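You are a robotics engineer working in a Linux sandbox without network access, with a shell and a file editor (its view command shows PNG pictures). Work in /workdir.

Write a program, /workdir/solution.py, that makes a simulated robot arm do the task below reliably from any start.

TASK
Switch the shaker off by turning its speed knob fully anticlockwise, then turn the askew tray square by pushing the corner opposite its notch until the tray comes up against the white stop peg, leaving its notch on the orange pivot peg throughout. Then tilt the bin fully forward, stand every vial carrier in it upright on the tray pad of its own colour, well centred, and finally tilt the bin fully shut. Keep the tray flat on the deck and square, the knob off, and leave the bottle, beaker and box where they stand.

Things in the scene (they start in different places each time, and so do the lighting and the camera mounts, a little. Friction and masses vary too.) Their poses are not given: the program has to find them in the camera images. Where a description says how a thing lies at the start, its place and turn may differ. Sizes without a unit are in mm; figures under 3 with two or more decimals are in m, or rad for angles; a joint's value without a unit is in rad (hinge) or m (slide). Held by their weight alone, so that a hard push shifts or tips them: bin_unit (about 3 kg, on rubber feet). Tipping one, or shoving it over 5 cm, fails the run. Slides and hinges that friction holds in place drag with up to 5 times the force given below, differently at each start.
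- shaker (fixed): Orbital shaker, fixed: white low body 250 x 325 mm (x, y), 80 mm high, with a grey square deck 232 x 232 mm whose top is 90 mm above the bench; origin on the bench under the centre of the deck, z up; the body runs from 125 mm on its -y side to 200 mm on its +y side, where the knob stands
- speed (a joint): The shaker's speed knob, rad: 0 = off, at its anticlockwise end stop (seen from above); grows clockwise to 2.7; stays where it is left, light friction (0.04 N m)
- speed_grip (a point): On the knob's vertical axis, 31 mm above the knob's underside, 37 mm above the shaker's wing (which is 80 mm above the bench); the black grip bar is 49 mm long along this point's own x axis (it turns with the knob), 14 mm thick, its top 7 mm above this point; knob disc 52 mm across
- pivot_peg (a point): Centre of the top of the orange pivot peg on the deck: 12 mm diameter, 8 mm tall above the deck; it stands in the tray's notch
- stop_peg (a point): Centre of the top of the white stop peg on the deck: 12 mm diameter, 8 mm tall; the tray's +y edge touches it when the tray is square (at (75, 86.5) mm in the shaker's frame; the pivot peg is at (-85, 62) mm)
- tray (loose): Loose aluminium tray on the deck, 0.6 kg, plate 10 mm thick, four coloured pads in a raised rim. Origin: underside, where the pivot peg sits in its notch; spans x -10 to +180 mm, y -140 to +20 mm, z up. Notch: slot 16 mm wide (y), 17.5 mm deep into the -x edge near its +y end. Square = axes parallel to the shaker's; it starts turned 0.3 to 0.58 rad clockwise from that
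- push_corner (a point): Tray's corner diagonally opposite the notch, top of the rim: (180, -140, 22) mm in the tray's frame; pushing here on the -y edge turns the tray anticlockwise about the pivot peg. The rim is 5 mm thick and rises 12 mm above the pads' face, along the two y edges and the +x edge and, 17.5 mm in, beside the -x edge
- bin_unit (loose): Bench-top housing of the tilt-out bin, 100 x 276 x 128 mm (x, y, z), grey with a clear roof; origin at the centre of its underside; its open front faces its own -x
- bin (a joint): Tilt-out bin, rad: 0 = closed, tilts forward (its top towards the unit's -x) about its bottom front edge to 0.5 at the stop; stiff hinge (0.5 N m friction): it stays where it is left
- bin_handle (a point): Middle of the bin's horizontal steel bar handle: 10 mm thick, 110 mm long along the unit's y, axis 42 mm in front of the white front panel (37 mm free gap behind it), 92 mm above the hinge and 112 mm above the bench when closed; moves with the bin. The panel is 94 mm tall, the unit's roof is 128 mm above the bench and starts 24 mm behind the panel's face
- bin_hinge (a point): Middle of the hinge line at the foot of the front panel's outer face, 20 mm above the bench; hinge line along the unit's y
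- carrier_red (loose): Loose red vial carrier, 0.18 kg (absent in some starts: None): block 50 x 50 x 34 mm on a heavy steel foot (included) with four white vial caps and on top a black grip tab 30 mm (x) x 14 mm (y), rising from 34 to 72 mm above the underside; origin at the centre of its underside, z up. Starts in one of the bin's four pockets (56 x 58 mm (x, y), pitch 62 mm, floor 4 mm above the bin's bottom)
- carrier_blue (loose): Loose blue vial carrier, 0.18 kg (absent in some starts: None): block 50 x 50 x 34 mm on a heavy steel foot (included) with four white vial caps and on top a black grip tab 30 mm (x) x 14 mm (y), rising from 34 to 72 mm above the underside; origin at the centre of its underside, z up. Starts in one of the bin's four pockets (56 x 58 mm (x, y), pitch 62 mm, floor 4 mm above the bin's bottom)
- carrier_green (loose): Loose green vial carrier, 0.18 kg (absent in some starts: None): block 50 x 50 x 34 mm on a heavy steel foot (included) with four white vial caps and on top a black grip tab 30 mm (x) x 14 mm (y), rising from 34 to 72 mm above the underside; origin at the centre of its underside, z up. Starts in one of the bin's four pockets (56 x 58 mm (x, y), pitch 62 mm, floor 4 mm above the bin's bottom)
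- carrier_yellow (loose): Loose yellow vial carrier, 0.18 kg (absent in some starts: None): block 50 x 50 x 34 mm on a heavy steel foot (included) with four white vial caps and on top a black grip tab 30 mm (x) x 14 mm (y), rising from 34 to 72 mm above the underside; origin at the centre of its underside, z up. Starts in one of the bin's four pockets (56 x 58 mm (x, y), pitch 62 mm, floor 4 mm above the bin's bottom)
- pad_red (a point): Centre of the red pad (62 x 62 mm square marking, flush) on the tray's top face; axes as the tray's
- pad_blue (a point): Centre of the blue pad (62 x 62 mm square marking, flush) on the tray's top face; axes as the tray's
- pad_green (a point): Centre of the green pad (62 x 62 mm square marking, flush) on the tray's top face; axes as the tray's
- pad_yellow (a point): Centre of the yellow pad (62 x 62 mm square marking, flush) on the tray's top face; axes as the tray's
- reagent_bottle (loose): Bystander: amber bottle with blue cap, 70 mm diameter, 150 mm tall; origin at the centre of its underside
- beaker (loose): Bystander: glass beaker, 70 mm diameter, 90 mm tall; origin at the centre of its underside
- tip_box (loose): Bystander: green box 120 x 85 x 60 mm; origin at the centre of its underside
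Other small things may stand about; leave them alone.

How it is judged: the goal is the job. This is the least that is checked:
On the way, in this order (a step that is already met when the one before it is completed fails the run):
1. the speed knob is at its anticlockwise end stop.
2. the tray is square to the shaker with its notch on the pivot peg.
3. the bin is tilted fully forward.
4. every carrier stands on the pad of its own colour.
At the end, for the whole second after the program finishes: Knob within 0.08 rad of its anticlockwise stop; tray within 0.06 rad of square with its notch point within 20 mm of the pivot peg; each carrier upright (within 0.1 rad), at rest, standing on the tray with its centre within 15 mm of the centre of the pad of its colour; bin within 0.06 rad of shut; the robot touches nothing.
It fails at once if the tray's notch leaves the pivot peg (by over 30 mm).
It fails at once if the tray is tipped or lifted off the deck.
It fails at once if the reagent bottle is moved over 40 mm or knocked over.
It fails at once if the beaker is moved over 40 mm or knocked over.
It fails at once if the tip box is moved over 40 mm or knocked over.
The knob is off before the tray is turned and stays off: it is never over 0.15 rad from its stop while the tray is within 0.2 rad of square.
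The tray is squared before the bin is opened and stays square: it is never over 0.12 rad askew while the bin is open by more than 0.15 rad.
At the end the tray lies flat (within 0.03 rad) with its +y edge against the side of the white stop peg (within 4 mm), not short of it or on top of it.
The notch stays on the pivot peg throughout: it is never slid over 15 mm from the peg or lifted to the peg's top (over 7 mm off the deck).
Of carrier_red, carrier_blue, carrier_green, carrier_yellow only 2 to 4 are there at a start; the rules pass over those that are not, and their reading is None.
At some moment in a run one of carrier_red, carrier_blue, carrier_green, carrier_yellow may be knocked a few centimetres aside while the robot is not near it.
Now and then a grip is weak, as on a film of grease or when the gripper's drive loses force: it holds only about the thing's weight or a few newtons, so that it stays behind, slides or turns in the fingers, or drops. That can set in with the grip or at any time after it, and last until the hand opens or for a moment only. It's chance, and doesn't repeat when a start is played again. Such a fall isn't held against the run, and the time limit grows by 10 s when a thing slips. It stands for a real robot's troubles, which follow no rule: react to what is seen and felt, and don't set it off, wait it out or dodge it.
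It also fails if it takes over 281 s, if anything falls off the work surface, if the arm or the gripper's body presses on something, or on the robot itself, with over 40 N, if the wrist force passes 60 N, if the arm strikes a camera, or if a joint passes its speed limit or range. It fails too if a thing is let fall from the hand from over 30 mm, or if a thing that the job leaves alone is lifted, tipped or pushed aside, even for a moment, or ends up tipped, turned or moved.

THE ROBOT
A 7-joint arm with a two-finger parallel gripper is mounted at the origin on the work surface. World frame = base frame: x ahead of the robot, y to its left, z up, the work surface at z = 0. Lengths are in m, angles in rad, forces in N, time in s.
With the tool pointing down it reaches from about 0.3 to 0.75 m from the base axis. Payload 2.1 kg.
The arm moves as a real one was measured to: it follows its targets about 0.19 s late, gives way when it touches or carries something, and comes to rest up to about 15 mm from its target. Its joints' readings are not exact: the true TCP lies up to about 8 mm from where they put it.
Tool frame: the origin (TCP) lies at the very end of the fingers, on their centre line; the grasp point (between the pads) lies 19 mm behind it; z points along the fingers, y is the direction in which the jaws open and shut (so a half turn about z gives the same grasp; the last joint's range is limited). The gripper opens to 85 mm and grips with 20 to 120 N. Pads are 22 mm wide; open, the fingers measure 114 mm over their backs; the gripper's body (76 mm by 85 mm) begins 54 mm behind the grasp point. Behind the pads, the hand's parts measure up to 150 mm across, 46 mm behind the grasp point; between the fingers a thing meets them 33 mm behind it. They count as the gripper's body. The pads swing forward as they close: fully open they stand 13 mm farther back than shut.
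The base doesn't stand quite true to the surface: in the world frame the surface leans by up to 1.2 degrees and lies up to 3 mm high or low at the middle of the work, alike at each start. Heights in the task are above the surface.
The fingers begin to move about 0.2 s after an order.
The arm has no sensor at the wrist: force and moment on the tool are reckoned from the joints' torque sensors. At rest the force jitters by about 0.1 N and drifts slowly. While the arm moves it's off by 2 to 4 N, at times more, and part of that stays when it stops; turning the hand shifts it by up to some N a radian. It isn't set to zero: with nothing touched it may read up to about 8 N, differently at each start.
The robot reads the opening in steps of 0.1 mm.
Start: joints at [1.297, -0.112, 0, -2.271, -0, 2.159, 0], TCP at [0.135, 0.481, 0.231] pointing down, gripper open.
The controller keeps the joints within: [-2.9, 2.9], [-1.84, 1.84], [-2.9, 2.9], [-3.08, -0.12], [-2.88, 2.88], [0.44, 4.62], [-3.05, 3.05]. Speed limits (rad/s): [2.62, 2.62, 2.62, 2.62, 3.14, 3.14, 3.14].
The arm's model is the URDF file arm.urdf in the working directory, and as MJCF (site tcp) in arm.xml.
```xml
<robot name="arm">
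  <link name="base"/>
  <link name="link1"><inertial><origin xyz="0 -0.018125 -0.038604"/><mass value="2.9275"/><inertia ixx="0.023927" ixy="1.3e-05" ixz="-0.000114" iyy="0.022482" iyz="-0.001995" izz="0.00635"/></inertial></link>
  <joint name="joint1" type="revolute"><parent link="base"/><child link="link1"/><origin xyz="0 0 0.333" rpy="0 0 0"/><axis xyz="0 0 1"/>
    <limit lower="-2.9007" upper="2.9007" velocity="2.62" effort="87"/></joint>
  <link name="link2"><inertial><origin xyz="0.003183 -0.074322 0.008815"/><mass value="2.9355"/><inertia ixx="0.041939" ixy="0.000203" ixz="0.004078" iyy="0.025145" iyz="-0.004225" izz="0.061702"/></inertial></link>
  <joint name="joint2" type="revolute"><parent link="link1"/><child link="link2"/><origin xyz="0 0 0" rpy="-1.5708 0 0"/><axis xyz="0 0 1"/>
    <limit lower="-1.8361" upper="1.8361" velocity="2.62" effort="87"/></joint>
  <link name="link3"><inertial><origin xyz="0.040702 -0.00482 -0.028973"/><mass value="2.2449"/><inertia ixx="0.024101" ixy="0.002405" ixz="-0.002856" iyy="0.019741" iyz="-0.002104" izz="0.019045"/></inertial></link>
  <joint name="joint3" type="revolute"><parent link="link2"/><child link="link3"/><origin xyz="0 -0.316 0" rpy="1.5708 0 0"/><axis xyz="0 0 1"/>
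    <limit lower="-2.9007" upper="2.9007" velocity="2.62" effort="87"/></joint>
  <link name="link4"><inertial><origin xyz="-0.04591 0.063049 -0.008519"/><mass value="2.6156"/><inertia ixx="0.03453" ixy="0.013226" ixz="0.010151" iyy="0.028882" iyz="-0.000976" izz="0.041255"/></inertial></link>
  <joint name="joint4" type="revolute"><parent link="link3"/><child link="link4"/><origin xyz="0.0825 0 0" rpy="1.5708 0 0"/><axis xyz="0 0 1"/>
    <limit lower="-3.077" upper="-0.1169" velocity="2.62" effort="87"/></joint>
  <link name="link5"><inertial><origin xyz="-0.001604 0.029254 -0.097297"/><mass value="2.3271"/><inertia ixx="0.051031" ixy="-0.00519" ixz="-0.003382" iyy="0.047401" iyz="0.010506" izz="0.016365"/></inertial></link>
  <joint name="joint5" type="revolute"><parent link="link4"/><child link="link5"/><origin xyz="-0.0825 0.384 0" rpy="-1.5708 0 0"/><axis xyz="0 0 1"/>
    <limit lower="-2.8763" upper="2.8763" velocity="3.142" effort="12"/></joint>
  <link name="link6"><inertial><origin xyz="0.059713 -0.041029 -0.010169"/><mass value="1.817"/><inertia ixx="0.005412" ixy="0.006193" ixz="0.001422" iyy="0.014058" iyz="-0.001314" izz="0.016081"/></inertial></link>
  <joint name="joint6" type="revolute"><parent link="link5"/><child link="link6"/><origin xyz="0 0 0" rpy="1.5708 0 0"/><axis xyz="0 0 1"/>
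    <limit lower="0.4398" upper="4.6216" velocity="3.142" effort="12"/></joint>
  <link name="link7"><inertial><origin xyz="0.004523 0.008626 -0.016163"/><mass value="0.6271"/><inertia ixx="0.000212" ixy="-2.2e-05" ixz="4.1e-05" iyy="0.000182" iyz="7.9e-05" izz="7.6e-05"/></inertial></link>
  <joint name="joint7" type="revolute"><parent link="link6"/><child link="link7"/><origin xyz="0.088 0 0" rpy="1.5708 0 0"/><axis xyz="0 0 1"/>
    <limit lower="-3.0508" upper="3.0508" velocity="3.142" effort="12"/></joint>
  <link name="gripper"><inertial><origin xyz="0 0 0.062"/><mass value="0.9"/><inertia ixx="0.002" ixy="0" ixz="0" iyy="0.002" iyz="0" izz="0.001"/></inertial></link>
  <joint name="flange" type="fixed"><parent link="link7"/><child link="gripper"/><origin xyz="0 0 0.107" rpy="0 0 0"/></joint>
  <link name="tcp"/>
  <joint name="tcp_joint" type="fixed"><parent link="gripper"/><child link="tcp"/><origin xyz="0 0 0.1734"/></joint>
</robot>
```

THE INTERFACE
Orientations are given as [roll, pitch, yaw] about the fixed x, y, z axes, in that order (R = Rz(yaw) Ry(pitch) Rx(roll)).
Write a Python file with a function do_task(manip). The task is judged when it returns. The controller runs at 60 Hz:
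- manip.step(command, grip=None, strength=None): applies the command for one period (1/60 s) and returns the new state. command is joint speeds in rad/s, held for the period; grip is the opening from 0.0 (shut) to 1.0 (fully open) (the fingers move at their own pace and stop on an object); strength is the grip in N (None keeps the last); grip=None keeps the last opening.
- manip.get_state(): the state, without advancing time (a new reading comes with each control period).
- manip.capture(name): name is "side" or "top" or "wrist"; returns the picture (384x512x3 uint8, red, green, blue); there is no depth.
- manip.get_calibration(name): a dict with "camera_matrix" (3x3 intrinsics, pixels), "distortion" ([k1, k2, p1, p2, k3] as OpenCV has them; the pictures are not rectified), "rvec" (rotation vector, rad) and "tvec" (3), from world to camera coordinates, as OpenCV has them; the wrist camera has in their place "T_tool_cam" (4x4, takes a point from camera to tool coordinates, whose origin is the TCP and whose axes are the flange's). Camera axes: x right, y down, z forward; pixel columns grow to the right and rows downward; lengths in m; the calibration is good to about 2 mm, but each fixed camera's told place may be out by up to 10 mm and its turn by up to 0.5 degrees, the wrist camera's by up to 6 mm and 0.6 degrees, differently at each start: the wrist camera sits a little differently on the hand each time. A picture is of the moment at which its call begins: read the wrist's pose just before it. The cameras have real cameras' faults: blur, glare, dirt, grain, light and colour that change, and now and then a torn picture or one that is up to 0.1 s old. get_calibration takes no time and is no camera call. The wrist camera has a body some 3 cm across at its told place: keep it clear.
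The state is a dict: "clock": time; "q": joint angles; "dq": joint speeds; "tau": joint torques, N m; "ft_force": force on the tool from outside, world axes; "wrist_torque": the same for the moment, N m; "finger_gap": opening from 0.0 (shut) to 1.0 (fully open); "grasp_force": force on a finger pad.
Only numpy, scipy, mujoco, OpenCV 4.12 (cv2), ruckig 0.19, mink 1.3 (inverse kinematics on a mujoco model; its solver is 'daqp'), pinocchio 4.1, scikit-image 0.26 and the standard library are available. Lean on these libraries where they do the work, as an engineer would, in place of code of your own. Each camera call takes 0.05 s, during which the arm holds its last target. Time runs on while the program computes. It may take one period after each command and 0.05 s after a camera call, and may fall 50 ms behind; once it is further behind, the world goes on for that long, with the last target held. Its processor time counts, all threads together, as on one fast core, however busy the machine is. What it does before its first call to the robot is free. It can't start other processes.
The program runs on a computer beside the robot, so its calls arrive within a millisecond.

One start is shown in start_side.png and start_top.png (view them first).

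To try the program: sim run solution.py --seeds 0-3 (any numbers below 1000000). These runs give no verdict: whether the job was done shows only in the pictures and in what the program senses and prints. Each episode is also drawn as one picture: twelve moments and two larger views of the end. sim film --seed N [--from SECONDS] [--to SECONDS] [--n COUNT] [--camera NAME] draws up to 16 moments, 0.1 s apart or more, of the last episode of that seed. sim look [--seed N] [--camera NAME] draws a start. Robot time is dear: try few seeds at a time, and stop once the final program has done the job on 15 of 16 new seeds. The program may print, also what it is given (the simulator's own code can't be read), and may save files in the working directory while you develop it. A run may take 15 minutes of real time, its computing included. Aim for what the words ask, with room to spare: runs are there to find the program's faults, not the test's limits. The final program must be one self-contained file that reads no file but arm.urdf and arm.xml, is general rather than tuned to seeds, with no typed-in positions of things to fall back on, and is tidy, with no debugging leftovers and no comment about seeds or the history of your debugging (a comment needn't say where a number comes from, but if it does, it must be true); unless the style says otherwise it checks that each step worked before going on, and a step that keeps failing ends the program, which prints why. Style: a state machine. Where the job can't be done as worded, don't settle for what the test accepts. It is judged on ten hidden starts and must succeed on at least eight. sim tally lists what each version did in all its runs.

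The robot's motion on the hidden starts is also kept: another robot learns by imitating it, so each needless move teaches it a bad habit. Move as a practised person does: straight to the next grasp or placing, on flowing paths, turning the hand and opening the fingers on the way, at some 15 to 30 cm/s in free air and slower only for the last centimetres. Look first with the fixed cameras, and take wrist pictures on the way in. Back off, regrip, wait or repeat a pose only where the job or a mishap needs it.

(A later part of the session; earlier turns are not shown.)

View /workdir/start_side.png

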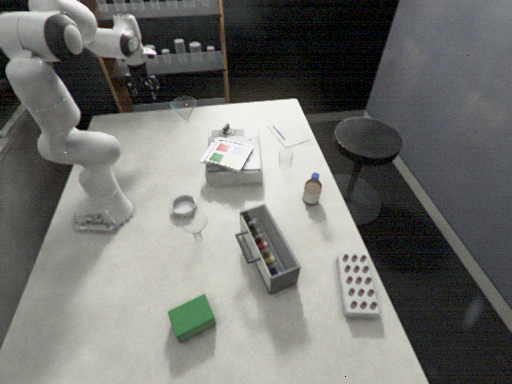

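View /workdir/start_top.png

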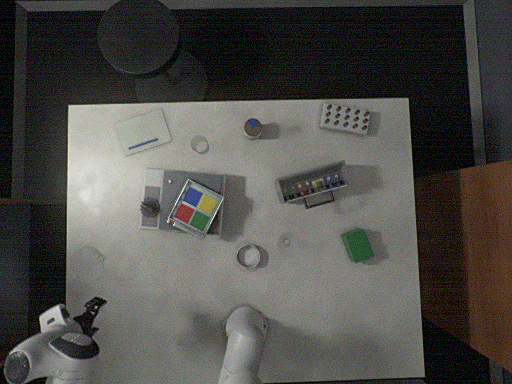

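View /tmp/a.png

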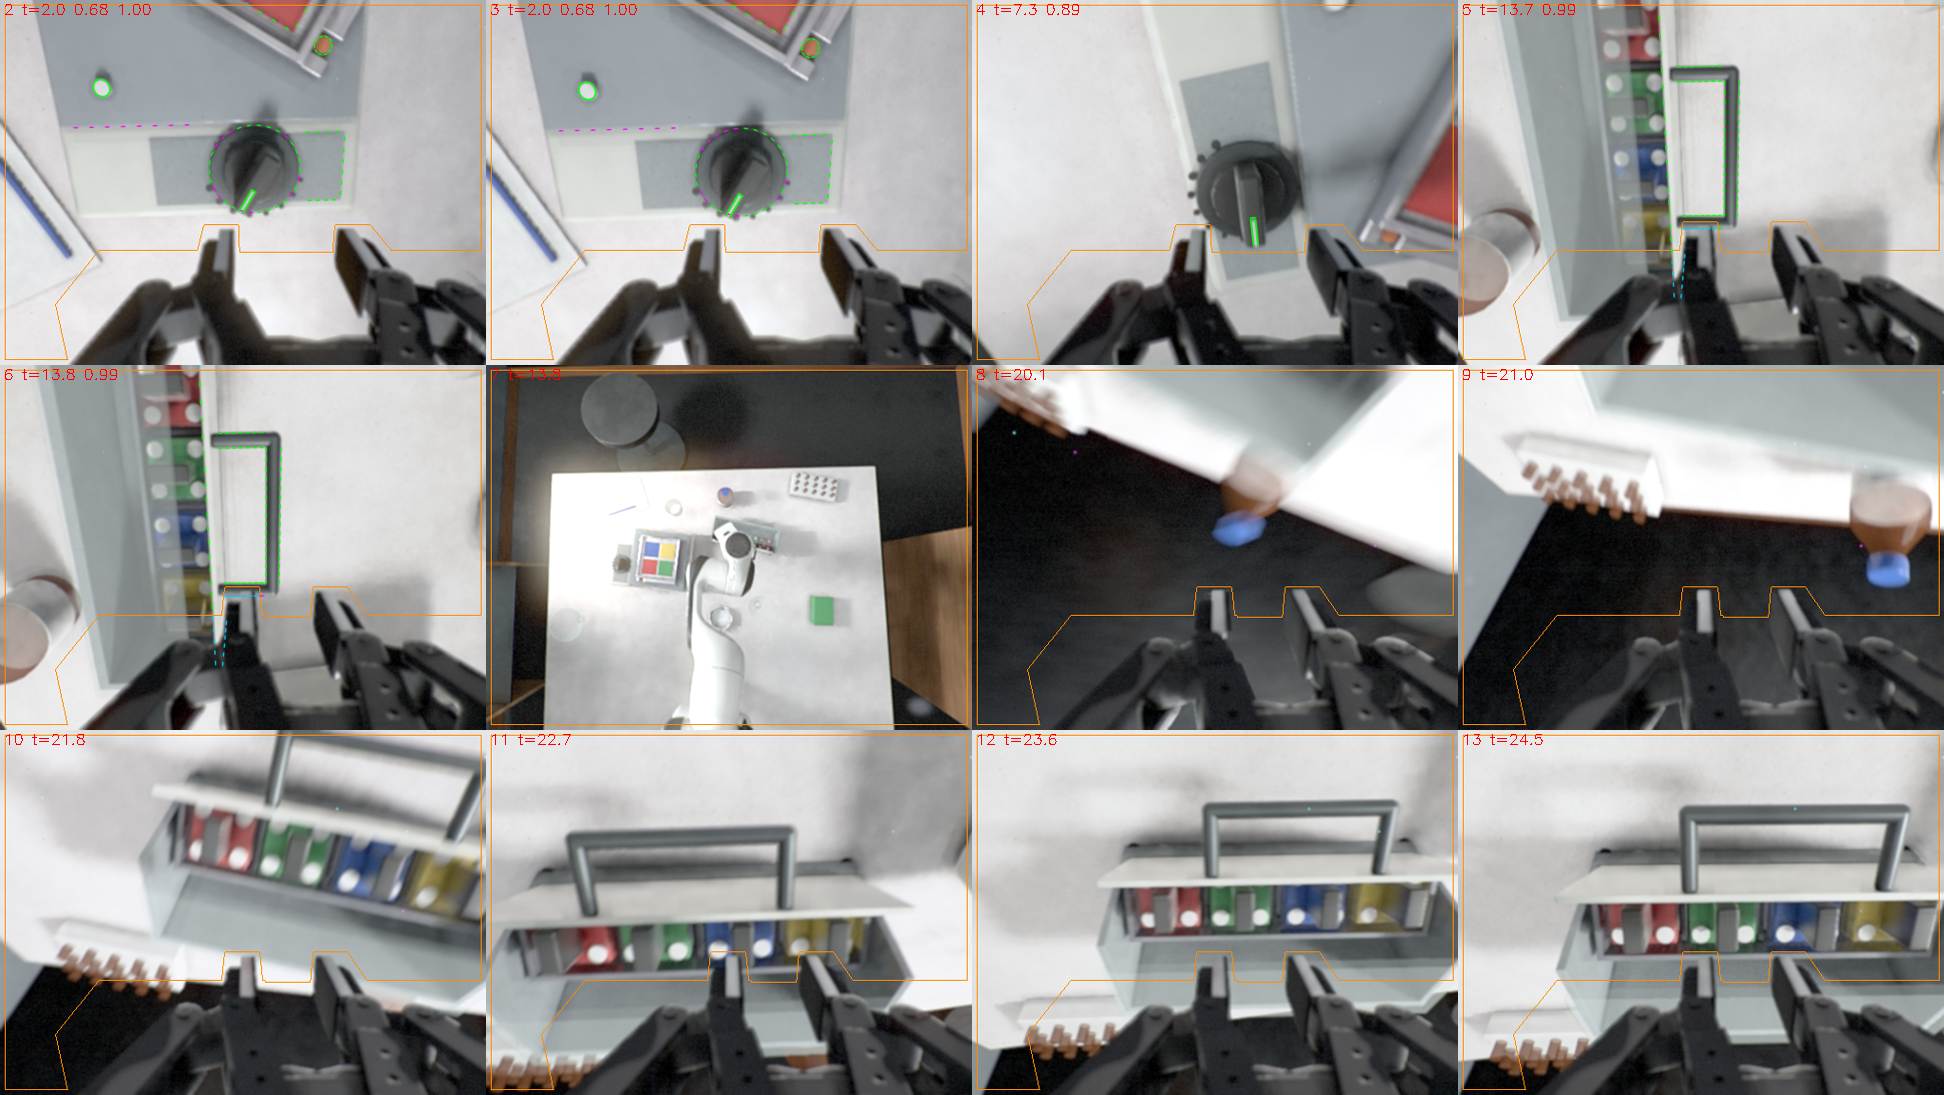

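```bash
cd /workdir; python dev/lg.py 4 26.4 44 9; python dev/show.py 4 15 28
```

View /tmp/a.png

```bash
cd /workdir; sim film --seed 4 --from 37.5 --to 41.5 --n 12 --camera side
```

```text
26.40 [ 538.8 -206.6  144.5] y-0.21 v  1 lag [-0.4 -0.7 -0.3] F [-4.1  2.9 -3.3] tz-0.08 push0.0 gap30.0 gf0 pick/run
26.55 [ 540.9 -207.1  140.8] y-0.21 v 66 lag [-0.2 -0.9 -1.3] F [-5.2  2.6 -1.7] tz-0.12 push0.0 gap30.0 gf0 pick/run
26.70 [ 545.9 -208.8  129. ] y-0.22 v 93 lag [ 0.  -0.3  0.2] F [-5.1  3.1 -1.6] tz-0.11 push0.0 gap30.0 gf0 pick/run
26.85 [ 551.1 -209.8  117. ] y-0.22 v 81 lag [ 0.3 -0.6  2.1] F [-4.4  3.2 -1.7] tz-0.08 push0.0 gap30.0 gf0 pick/run
27.00 [ 557.1 -211.   107.3] y-0.22 v 73 lag [-0.2 -0.7  1.5] F [-4.5  2.7 -1.8] tz-0.10 push0.0 gap30.0 gf0 pick/run
27.15 [ 562.9 -212.3   98.3] y-0.21 v 73 lag [-0.6 -0.7  0. ] F [-3.7  3.2 -1. ] tz-0.06 push0.0 gap30.0 gf0 pick/run
27.30 [ 568.4 -213.8   88.3] y-0.21 v 79 lag [-0.5 -0.5 -0.5] F [-4.   2.7 -0.4] tz-0.08 push0.0 gap30.0 gf0 pick/run
27.45 [ 572.2 -214.6   79.2] y-0.21 v 39 lag [-0.3 -0.5  0.7] F [-3.6  2.8 -1.2] tz-0.07 push0.0 gap30.0 gf0 pick/run
27.65 [ 572.5 -214.5   78.3] y-0.21 v  4 lag [-0.1 -0.7  0.9] F [-4.1  2.1 -1.6] tz-0.10 push0.0 gap30.0 gf0 pick/grasp/wait
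27.80 [ 572.5 -214.5   78.3] y-0.21 v  2 lag [-0.1 -0.7  0.8] F [-4.   2.  -1.7] tz-0.10 push0.0 gap30.0 gf0 pick/grasp/wait
27.95 [ 572.5 -214.7   78.3] y-0.21 v  2 lag [-0.1 -0.7  0.8] F [-4.5  1.5 -1.2] tz-0.17 push0.0 gap14.3 gf0 pick/grasp/wait
28.15 [ 572.7 -214.9   78.9] y-0.21 v  1 lag [-0.2 -0.4  0.3] F [-5.   1.5 -2.7] tz-0.15 push0.0 gap13.0 gf60 pick/wait
28.30 [ 572.3 -214.9   79.6] y-0.21 v 26 lag [-1.3 -0.   2.1] F [-4.3  1.3 -4.4] tz-0.14 push0.0 gap13.0 gf60 pick/wait
28.45 [ 566.8 -212.8   89.9] y-0.21 v135 lag [-3.1 -0.4  5.7] F [-2.9  0.6 -4.9] tz-0.24 push0.0 gap13.0 gf60 pick/run
28.60 [ 555.7 -211.2  111.4] y-0.22 v174 lag [-2.2  0.2  4. ] F [-3.9  1.7 -4.3] tz-0.11 push0.0 gap13.0 gf60 pick/run
28.75 [ 544.3 -209.9  133.9] y-0.22 v160 lag [-1.1  1.4  0.8] F [-3.5  2.4 -4.3] tz-0.08 push0.0 gap13.0 gf60 pick/run
28.90 [ 533.5 -206.7  153.8] y-0.22 v145 lag [-0.2  0.7 -0. ] F [-4.   1.9 -4.3] tz-0.11 push0.0 gap13.0 gf60 pick/run
29.05 [ 525.4 -203.4  170. ] y-0.21 v 90 lag [ 0.1 -0.9 -0.5] F [-3.4  3.7 -3.8] tz-0.02 push0.0 gap13.0 gf60 pick/run
29.20 [ 523.3 -203.   175.9] y-0.22 v 11 lag [-0.1 -1.  -1.7] F [-3.6  3.5 -4.2] tz-0.04 push0.0 gap13.0 gf60 pick/run
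29.40 [ 522.9 -203.4  175.6] y-0.22 v  1 lag [ 0.2 -0.3 -1.2] F [-3.6  2.7 -5.6] tz-0.06 push0.0 gap13.0 gf60 pick/run
29.55 [ 521.1 -202.7  177.5] y-0.22 v 48 lag [ 1.8 -0.9  1. ] F [-4.4  2.1 -6.3] tz-0.10 push0.0 gap13.0 gf60 pick/run
29.70 [ 520.9 -201.7  191.8] y-0.22 v137 lag [ 2.8 -2.2  2.8] F [-4.6  2.  -6.2] tz-0.11 push0.0 gap13.0 gf60 pick/run
29.85 [ 523.5 -203.4  213.2] y-0.22 v133 lag [ 0.7 -1.   0.3] F [-3.3  2.6 -4.3] tz-0.06 push0.0 gap13.0 gf60 pick/approach/run
30.00 [ 524.8 -203.5  225.6] y-0.22 v 36 lag [-0.5  1.7 -2.3] F [-3.5  1.4 -3.7] tz-0.11 push0.0 gap13.0 gf60 pick/approach/run
30.15 [ 524.4 -187.8  227.2] y-0.21 v187 lag [ 0.   1.7 -2.5] F [-4.2  0.8 -4.2] tz-0.17 push0.0 gap13.0 gf60 pick/approach/run
30.30 [ 524.3 -152.6  229.3] y-0.18 v284 lag [ 0.  -4.3 -3.3] F [-3.7  1.2 -4.5] tz-0.14 push0.0 gap13.0 gf60 pick/approach/run
30.45 [ 523.9 -109.9  230.6] y-0.19 v263 lag [ 0.4 -6.8 -4. ] F [-3.7  2.8 -4. ] tz-0.08 push0.0 gap13.0 gf60 pick/approach/run
30.60 [523.  -74.8 227.6] y-0.19 v211 lag [ 0.6 -0.5 -0.2] F [-4.1  2.5 -3.4] tz-0.10 push0.0 gap13.0 gf60 pick/approach/run
30.75 [523.  -41.2 225.4] y-0.19 v253 lag [0.2 8.5 3.8] F [-3.7  1.6 -3.6] tz-0.14 push0.0 gap13.0 gf60 pick/approach/run
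30.90 [524.4   1.6 226.6] y-0.18 v318 lag [-1.7  8.8  4.4] F [-4.  1. -4.] tz-0.16 push0.0 gap13.0 gf60 pick/approach/run
31.05 [523.9  50.9 230.2] y-0.16 v328 lag [-2.   1.6  2.3] F [-3.7  1.9 -3.8] tz-0.15 push0.0 gap13.0 gf60 pick/approach/run
31.20 [521.9  96.7 233.8] y-0.15 v281 lag [-0.3 -2.9 -0.1] F [-3.7  2.5 -3.3] tz-0.14 push0.0 gap13.0 gf60 pick/approach/run
31.35 [521.3 136.1 235.7] y-0.14 v251 lag [ 0.4 -1.  -1.1] F [-4.   1.8 -3.1] tz-0.16 push0.0 gap13.0 gf60 pick/approach/run
31.50 [522.  174.  235.8] y-0.13 v259 lag [-0.3  3.2 -0.2] F [-4.2  1.2 -2.9] tz-0.16 push0.0 gap13.0 gf60 pick/approach/run
31.65 [522.1 214.2 235.5] y-0.13 v268 lag [-0.6  4.3  1.3] F [-3.8  1.7 -2.7] tz-0.18 push0.0 gap13.0 gf60 pick/approach/run
31.80 [521.5 249.2 235.7] y-0.12 v186 lag [0.  0.8 2.2] F [-3.7  2.7 -3.8] tz-0.18 push0.0 gap13.0 gf60 pick/approach/wait
31.95 [525.7 269.1 238.3] y-0.13 v 79 lag [-9.  -6.9 -4.6] F [-4.   3.  -2.9] tz-0.14 push0.0 gap13.0 gf60 pick/approach/wait
32.15 [531.5 267.8 243.1] y-0.13 v 62 lag [-15.   -2.1 -18.5] F [-5.   1.3 -2.4] tz-0.18 push0.0 gap13.0 gf60 pick/run
32.30 [518.2 266.6 222.9] y-0.11 v210 lag [-0.8  0.7 -5.8] F [-3.7  1.9 -2.2] tz-0.22 push0.0 gap13.0 gf60 pick/run
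32.45 [508.8 270.6 200. ] y-0.09 v106 lag [12.3 -1.7 12.4] F [-4.   2.7 -4. ] tz-0.23 push0.0 gap13.0 gf60 pick/run
32.60 [512.4 272.  194.3] y-0.10 v 44 lag [ 9.8 -3.5 12.6] F [-3.7  2.7 -4. ] tz-0.24 push0.0 gap13.0 gf60 pick/run
32.75 [517.5 268.5 200. ] y-0.11 v 69 lag [ 4.3 -0.6  4.3] F [-3.7  2.7 -2.9] tz-0.26 push0.0 gap13.0 gf60 pick/run
32.95 [520.6 266.3 205.6] y-0.11 v 15 lag [ 0.8  2.1 -2.6] F [-5.1  1.7 -2.5] tz-0.24 push0.0 gap13.0 gf60 pick/run
33.10 [521.9 268.9 197.9] y-0.11 v103 lag [-0.6 -0.4 -1.9] F [-4.7  1.7 -1.6] tz-0.21 push0.0 gap13.0 gf60 pick/run
33.25 [520.2 269.5 179.8] y-0.11 v123 lag [ 0.8 -1.2  1.8] F [-3.5  2.2 -2.4] tz-0.21 push0.0 gap13.0 gf60 pick/run
33.40 [518.9 268.5 164.5] y-0.11 v 76 lag [ 2.2 -0.2  3.4] F [-3.2  2.8 -3.6] tz-0.23 push0.0 gap13.0 gf60 pick/run
33.55 [519.5 267.5 159.7] y-0.11 v 10 lag [1.7 0.8 1.5] F [-3.3  2.6 -2.9] tz-0.23 push0.0 gap13.0 gf60 pick/run
33.70 [521.3 268.1 158.7] y-0.11 v 21 lag [ 0.   0.4 -1.7] F [-3.7  1.4 -2.6] tz-0.17 push0.0 gap13.0 gf60 pick/run
33.85 [521.8 268.6 154.9] y-0.11 v 34 lag [-0.8 -0.2 -2. ] F [-3.5  1.6 -1.6] tz-0.17 push0.0 gap13.0 gf60 pick/run
34.00 [520.7 268.5 149.4] y-0.11 v 36 lag [ 0.2 -0.1 -0.3] F [-3.3  2.4 -2.1] tz-0.21 push0.0 gap13.0 gf60 pick/run
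34.20 [520.9 268.7 148.5] y-0.11 v  7 lag [ 0.1 -0.2 -2. ] F [-3.5  2.4  1.2] tz-0.22 push0.0 gap13.0 gf60 pick/release/wait
34.35 [520.9 268.7 148.6] y-0.11 v  3 lag [-0.2 -0.  -0.5] F [-3.4  2.5 -0.9] tz-0.23 push0.0 gap21.3 gf0 pick/release/wait
34.50 [521.  268.7 148.6] y-0.11 v  3 lag [-0.1 -0.  -0.3] F [-3.5  2.7 -1.1] tz-0.24 push0.0 gap32.0 gf0 pick/run
34.65 [521.4 267.6 152.5] y-0.11 v 71 lag [-0.5  0.8  1.2] F [-3.9  2.5 -1.8] tz-0.23 push0.0 gap32.0 gf0 pick/run
34.80 [522.  265.8 170.2] y-0.12 v154 lag [-0.9  2.7  1.2] F [-3.6  2.2 -2.9] tz-0.21 push0.0 gap32.0 gf0 pick/run
34.95 [522.7 267.1 192.7] y-0.11 v130 lag [-1.4  1.5 -1.5] F [-3.9  2.1 -1.6] tz-0.21 push0.0 gap32.0 gf0 pick/run
35.10 [523.4 268.1 204.2] y-0.11 v 15 lag [-1.9  0.2 -2.4] F [-3.4  2.1 -0.4] tz-0.19 push0.0 gap32.0 gf0 pick/run
35.30 [523.  268.1 203. ] y-0.11 v  3 lag [-1.6  0.2  0.2] F [-3.8  1.8 -0.7] tz-0.20 push0.0 gap32.0 gf0 pick/run
35.45 [521.7 267.9 203.7] y-0.11 v 30 lag [-0.6  0.3  0.8] F [-3.7  1.6 -1.9] tz-0.19 push0.0 gap32.0 gf0 pick/run
35.60 [519.5 267.7 213.9] y-0.11 v119 lag [1.8 0.6 1.9] F [-4.2  2.  -3.2] tz-0.22 push0.0 gap32.0 gf0 pick/run
35.75 [523.9 269.7 237.7] y-0.12 v203 lag [-8.1 -4.8 -5.5] F [-3.2  3.1 -2.3] tz-0.22 push0.0 gap32.0 gf0 pick/run
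35.90 [516.  262.2 256.6] y-0.12 v125 lag [ -9.3  -1.6 -13.8] F [-3.4  2.4  0.9] tz-0.23 push0.0 gap32.0 gf0 pick/run
36.05 [502.  259.  247.9] y-0.10 v122 lag [ 2.2  0.9 -1.4] F [-3.4  2.2 -0.5] tz-0.21 push0.0 gap32.0 gf0 pick/run
36.25 [497.4 259.3 236.9] y-0.10 v 17 lag [ 8.   0.5 11.4] F [-3.3  2.6 -2.3] tz-0.21 push0.0 gap32.0 gf0 pick/approach/run
36.40 [502.  258.9 242.7] y-0.10 v 79 lag [ 4.8 -0.5  7.3] F [-3.5  2.3 -2.2] tz-0.20 push0.0 gap32.0 gf0 pick/approach/run
36.55 [511.1 251.5 254.1] y-0.05 v149 lag [ 2.7 -2.5 -0.6] F [-4.4  3.1 -1.8] tz-0.23 push0.0 gap30.0 gf0 pick/approach/run
36.70 [526.3 233.2 264.2] y0.05 v195 lag [ -7.1  -7.6 -12.5] F [-4.4  3.5 -1.5] tz-0.23 push0.0 gap30.0 gf0 pick/approach/run
36.85 [555.2 198.4 273.3] y0.18 v415 lag [-36.8 -10.5 -32.5] F [-3.9  3.5 -2.5] tz-0.18 push0.0 gap30.0 gf0 pick/approach/run
37.00 [583.6 149.6 304.2] y0.35 v385 lag [-70.6   1.4 -82.6] F [-2.5  0.9 -1.3] tz-0.17 push0.0 gap30.0 gf0 pick/approach/run
37.15 [560.1  88.8 293.4] y0.47 v645 lag [ -57.7   12.3 -107.6] F [-4.2  2.   2. ] tz-0.14 push0.0 gap30.0 gf0 pick/approach/run
37.30 [513.   12.1 216.3] y0.62 v874 lag [-25.4  49.1 -52.6] F [-4.   1.9  0.8] tz-0.31 push0.0 gap30.0 gf0 pick/approach/run
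37.45 [462.7 -31.1 132.3] y0.85 v447 lag [22.8 66.  28.6] F [-5.4  0.6 -5.1] tz-0.44 push0.0 gap30.0 gf0 pick/approach/run
37.60 [467.  -64.9 127.1] y1.02 v542 lag [20.5 60.5 37. ] F [-6.2  2.3 -7.6] tz-0.37 push0.0 gap30.0 gf0 pick/approach/run
37.75 [484.3 -86.3 178.4] y1.08 v232 lag [19.8 30.9 -5.6] F [-3.1 -1.7 -0.9] tz-0.43 push0.0 gap30.0 gf0 pick/approach/run
37.90 [482.6 -93.6 171.4] y1.12 v273 lag [ 298.9  139.9 -379.8] F [-4.8 -1.4  1.2] tz-0.40 push0.0 gap30.0 gf0 pick/approach/wait
38.15 [453.6 -70.1  93.3] y1.31 v307 lag [ 202.    55.9 -251.5] F [-3.6 -1.5 -1.9] tz-0.40 push0.0 gap30.0 gf0 pick/run
38.30 [444.5 -48.6  78.6] y1.38 v166 lag [ 210.2   30.4 -199. ] F [-5.9 -0.6 -1.8] tz-0.45 push0.0 gap30.0 gf0 pick/run
38.45 [485.3 -31.1  87. ] y1.38 v523 lag [ 242.5   73.7 -117.2] F [-7.7  1.  -3.8] tz-0.33 push0.0 gap30.0 gf0 pick/run
38.60 [586.9 -38.2 140.7] y1.33 v961 lag [195.9 193.9 -46.7] F [-7.3  0.7 -5.4] tz-0.29 push0.0 gap30.0 gf0 pick/run
38.75 [684.9 -34.9 212.3] y1.44 v583 lag [ 47.1 315.9 -93. ] F [-1.8 -3.7 -2.8] tz-0.58 push0.0 gap30.0 gf0 pick/run
38.90 [703.4  44.7 224.9] y1.64 v704 lag [ -90.1  278.8 -181.6] F [-1.4 -3.6 -2.6] tz-0.47 push0.0 gap30.0 gf0 pick/run
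39.05 [687.9 135.7 219.8] y1.79 v490 lag [-158.9  155.  -224.6] F [-4.2 -0.1 -4. ] tz0.02 push0.0 gap30.0 gf0 pick/run
39.20 [672.2 191.2 206.5] y1.84 v349 lag [-176.5    6.  -257.9] F [-2.5 -0.3 -2.2] tz0.01 push0.0 gap30.0 gf0 pick/run
39.35 [647.6 212.3 175.9] y1.82 v214 lag [-139.5 -129.  -220.7] F [-3.3  0.4 -3.5] tz0.12 push0.0 gap30.0 gf0 pick/grasp/wait
39.50 [639.2 203.1 163.1] y1.80 v127 lag [-100.9 -198.2 -172. ] F [-3.7  0.1 -4.1] tz0.10 push0.0 gap26.5 gf0 pick/grasp/wait
39.65 [638.5 180.1 165.6] y1.76 v169 lag [ -71.4 -232.  -138.6] F [-3.  -0.1 -2.7] tz0.01 push0.0 gap4.3 gf0 pick/grasp/wait
39.80 [631.9 156.4 157.2] y1.70 v199 lag [ -45.2 -244.  -103.5] F [-3.8  0.8 -1.4] tz-0.04 push0.0 gap0.0 gf0 pick/release/wait
39.95 [624.5 116.3 137.6] y1.63 v401 lag [ -43.6 -218.2  -73.2] F [-4.2  2.  -1.7] tz-0.02 push0.0 gap0.0 gf0 pick/release/wait
40.10 [616.3  55.9 118.5] y1.55 v418 lag [ -56.6 -155.2  -48.5] F [-4.  -0.2 -2.6] tz-0.19 push0.0 gap15.7 gf0 pick/run
40.25 [604.8  16.5 110.3] y1.49 v144 lag [-61.  -92.9 -33.8] F [-0.2 11.9 -4.1] tz1.84 push0.0 gap30.0 gf8 pick/run
40.40 [584.8 -22.8 111.1] y1.40 v447 lag [-51.  -34.4 -20.3] F [-1.  17.7 -6.4] tz2.62 push0.0 gap30.0 gf6 pick/run
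40.55 [546.9 -50.9 120.6] y1.38 v370 lag [-12.   34.3   2.7] F [-2.1 -5.4 -3.4] tz-0.31 push0.0 gap30.0 gf0 pick/run
40.70 [495.7   0.8 123.5] y1.45 v342 lag [ 14.7 -13.   11.8] F [-5.   1.  -2.4] tz-0.16 push0.0 gap30.0 gf0 pick/run
40.85 [471.2  -9.2 133. ] y1.42 v180 lag [135.3  57.2  93.1] F [-5.8  0.7 -3.1] tz-0.26 push0.0 gap30.0 gf0 pick/run
41.00 [490.6 -13.7 159.1] y1.42 v373 lag [125.4  96.7  87. ] F [-6.6 -1.2 -3. ] tz-0.41 push0.0 gap30.0 gf0 pick/run
41.15 [549.8  15.6 204.8] y1.48 v614 lag [81.6 96.1 62.3] F [-6.1 -0.8 -3.4] tz-0.38 push0.0 gap30.0 gf0 pick/run
41.30 [595.4  38.7 237.2] y1.52 v224 lag [31.5 99.4 29.4] F [-2.2 -1.9 -0.7] tz-0.39 push0.0 gap30.0 gf0 pick/run
41.45 [597.   94.3 234.9] y1.63 v544 lag [18.6 58.1 26.6] F [-2.2 -3.8 -2.1] tz-0.49 push0.0 gap30.0 gf0 pick/run
28
```

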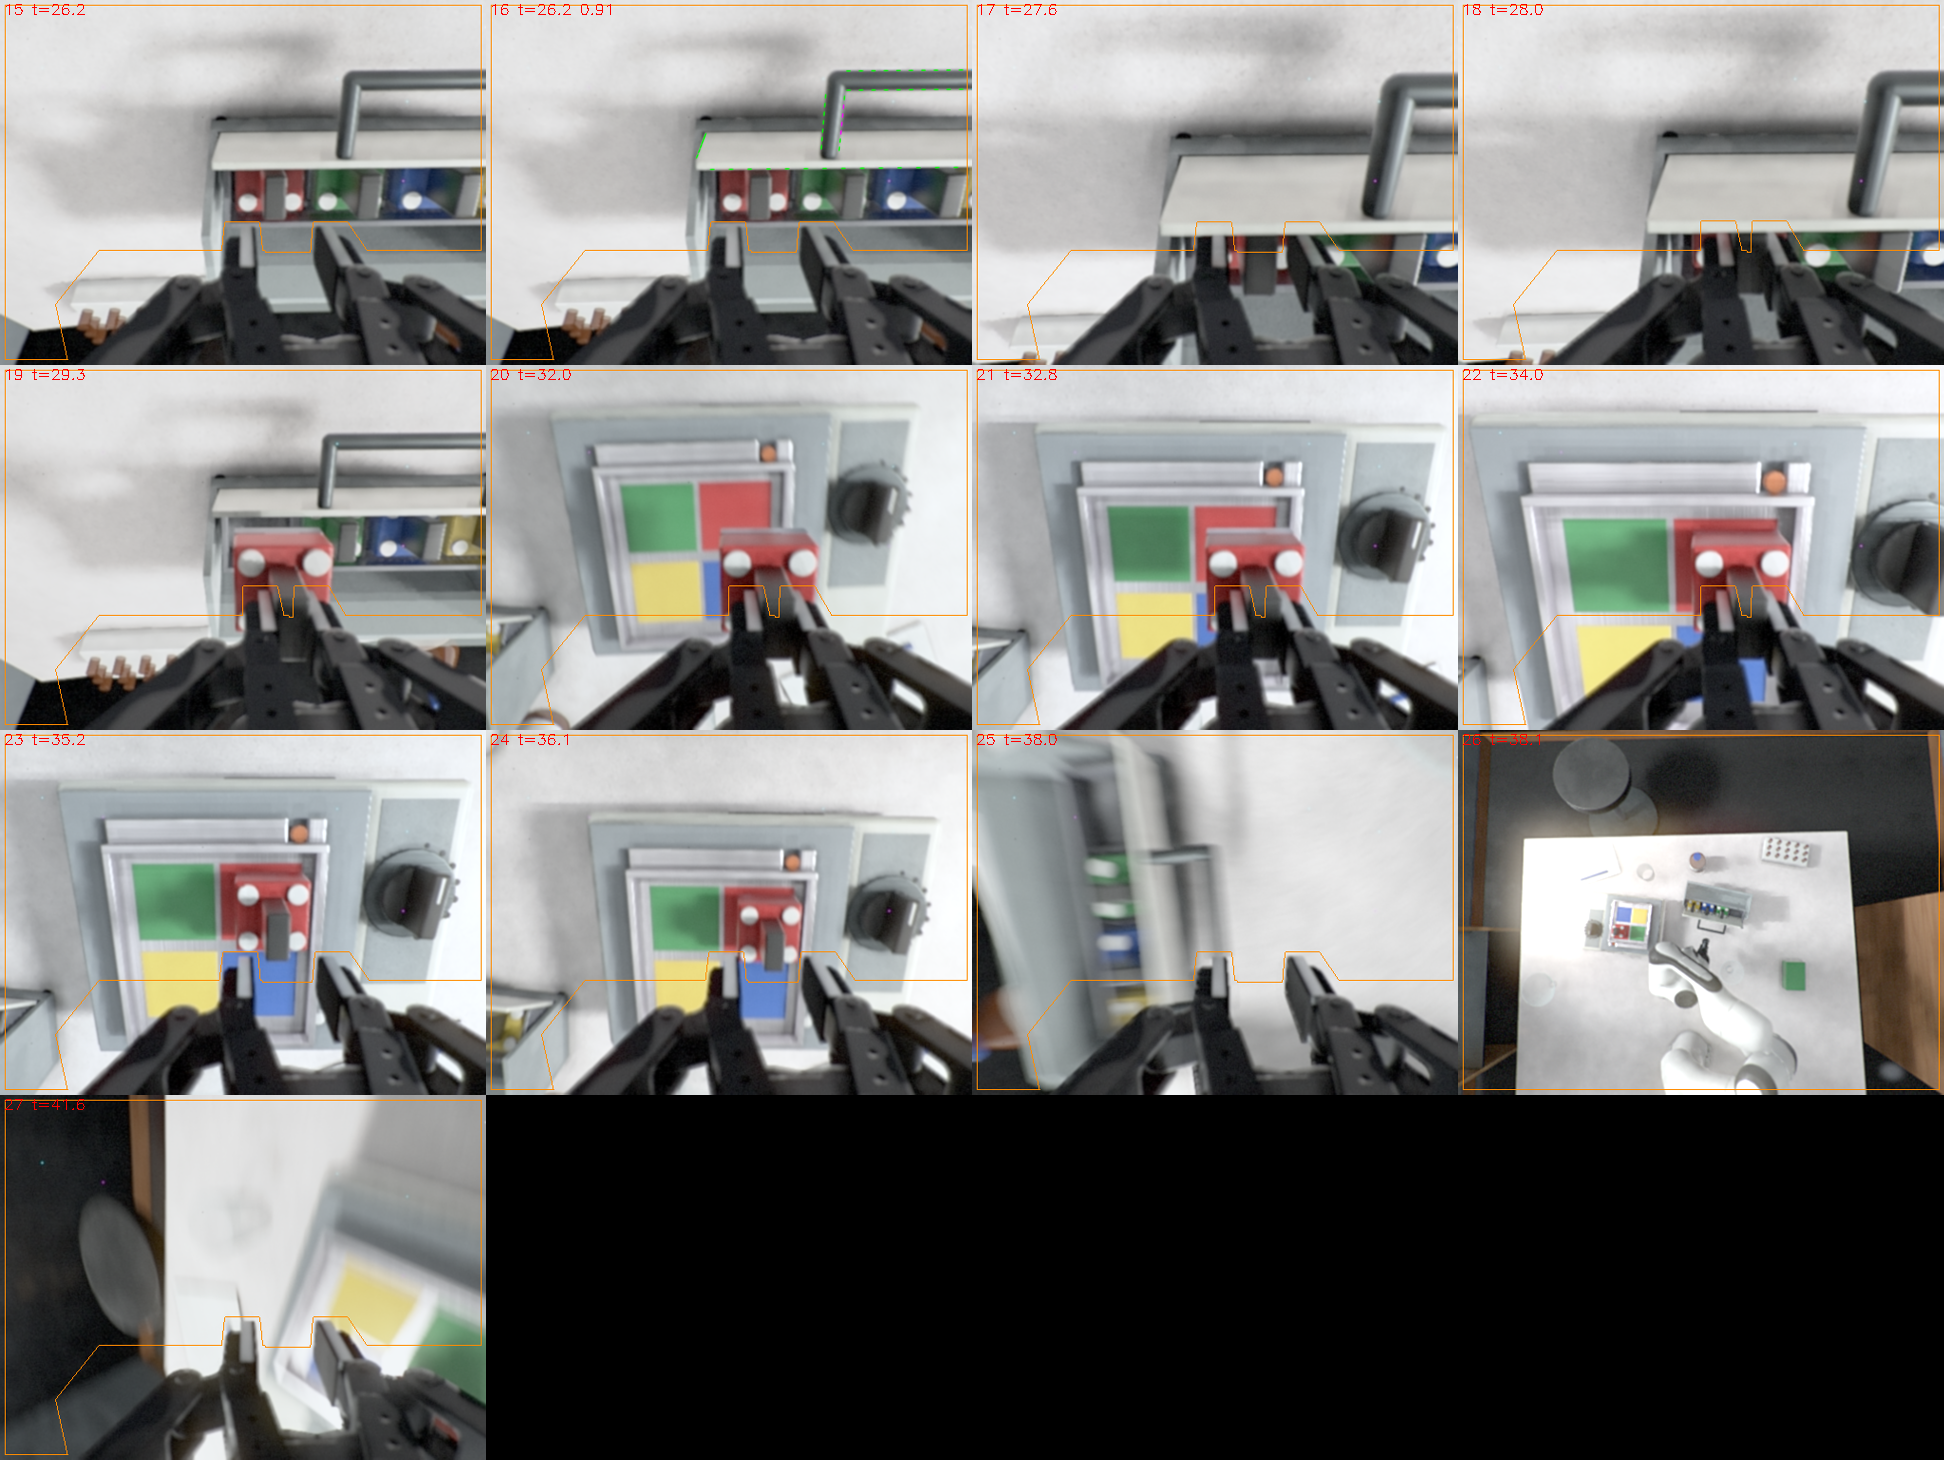

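```text
picture: /workdir/pics/part_0_4.png
```

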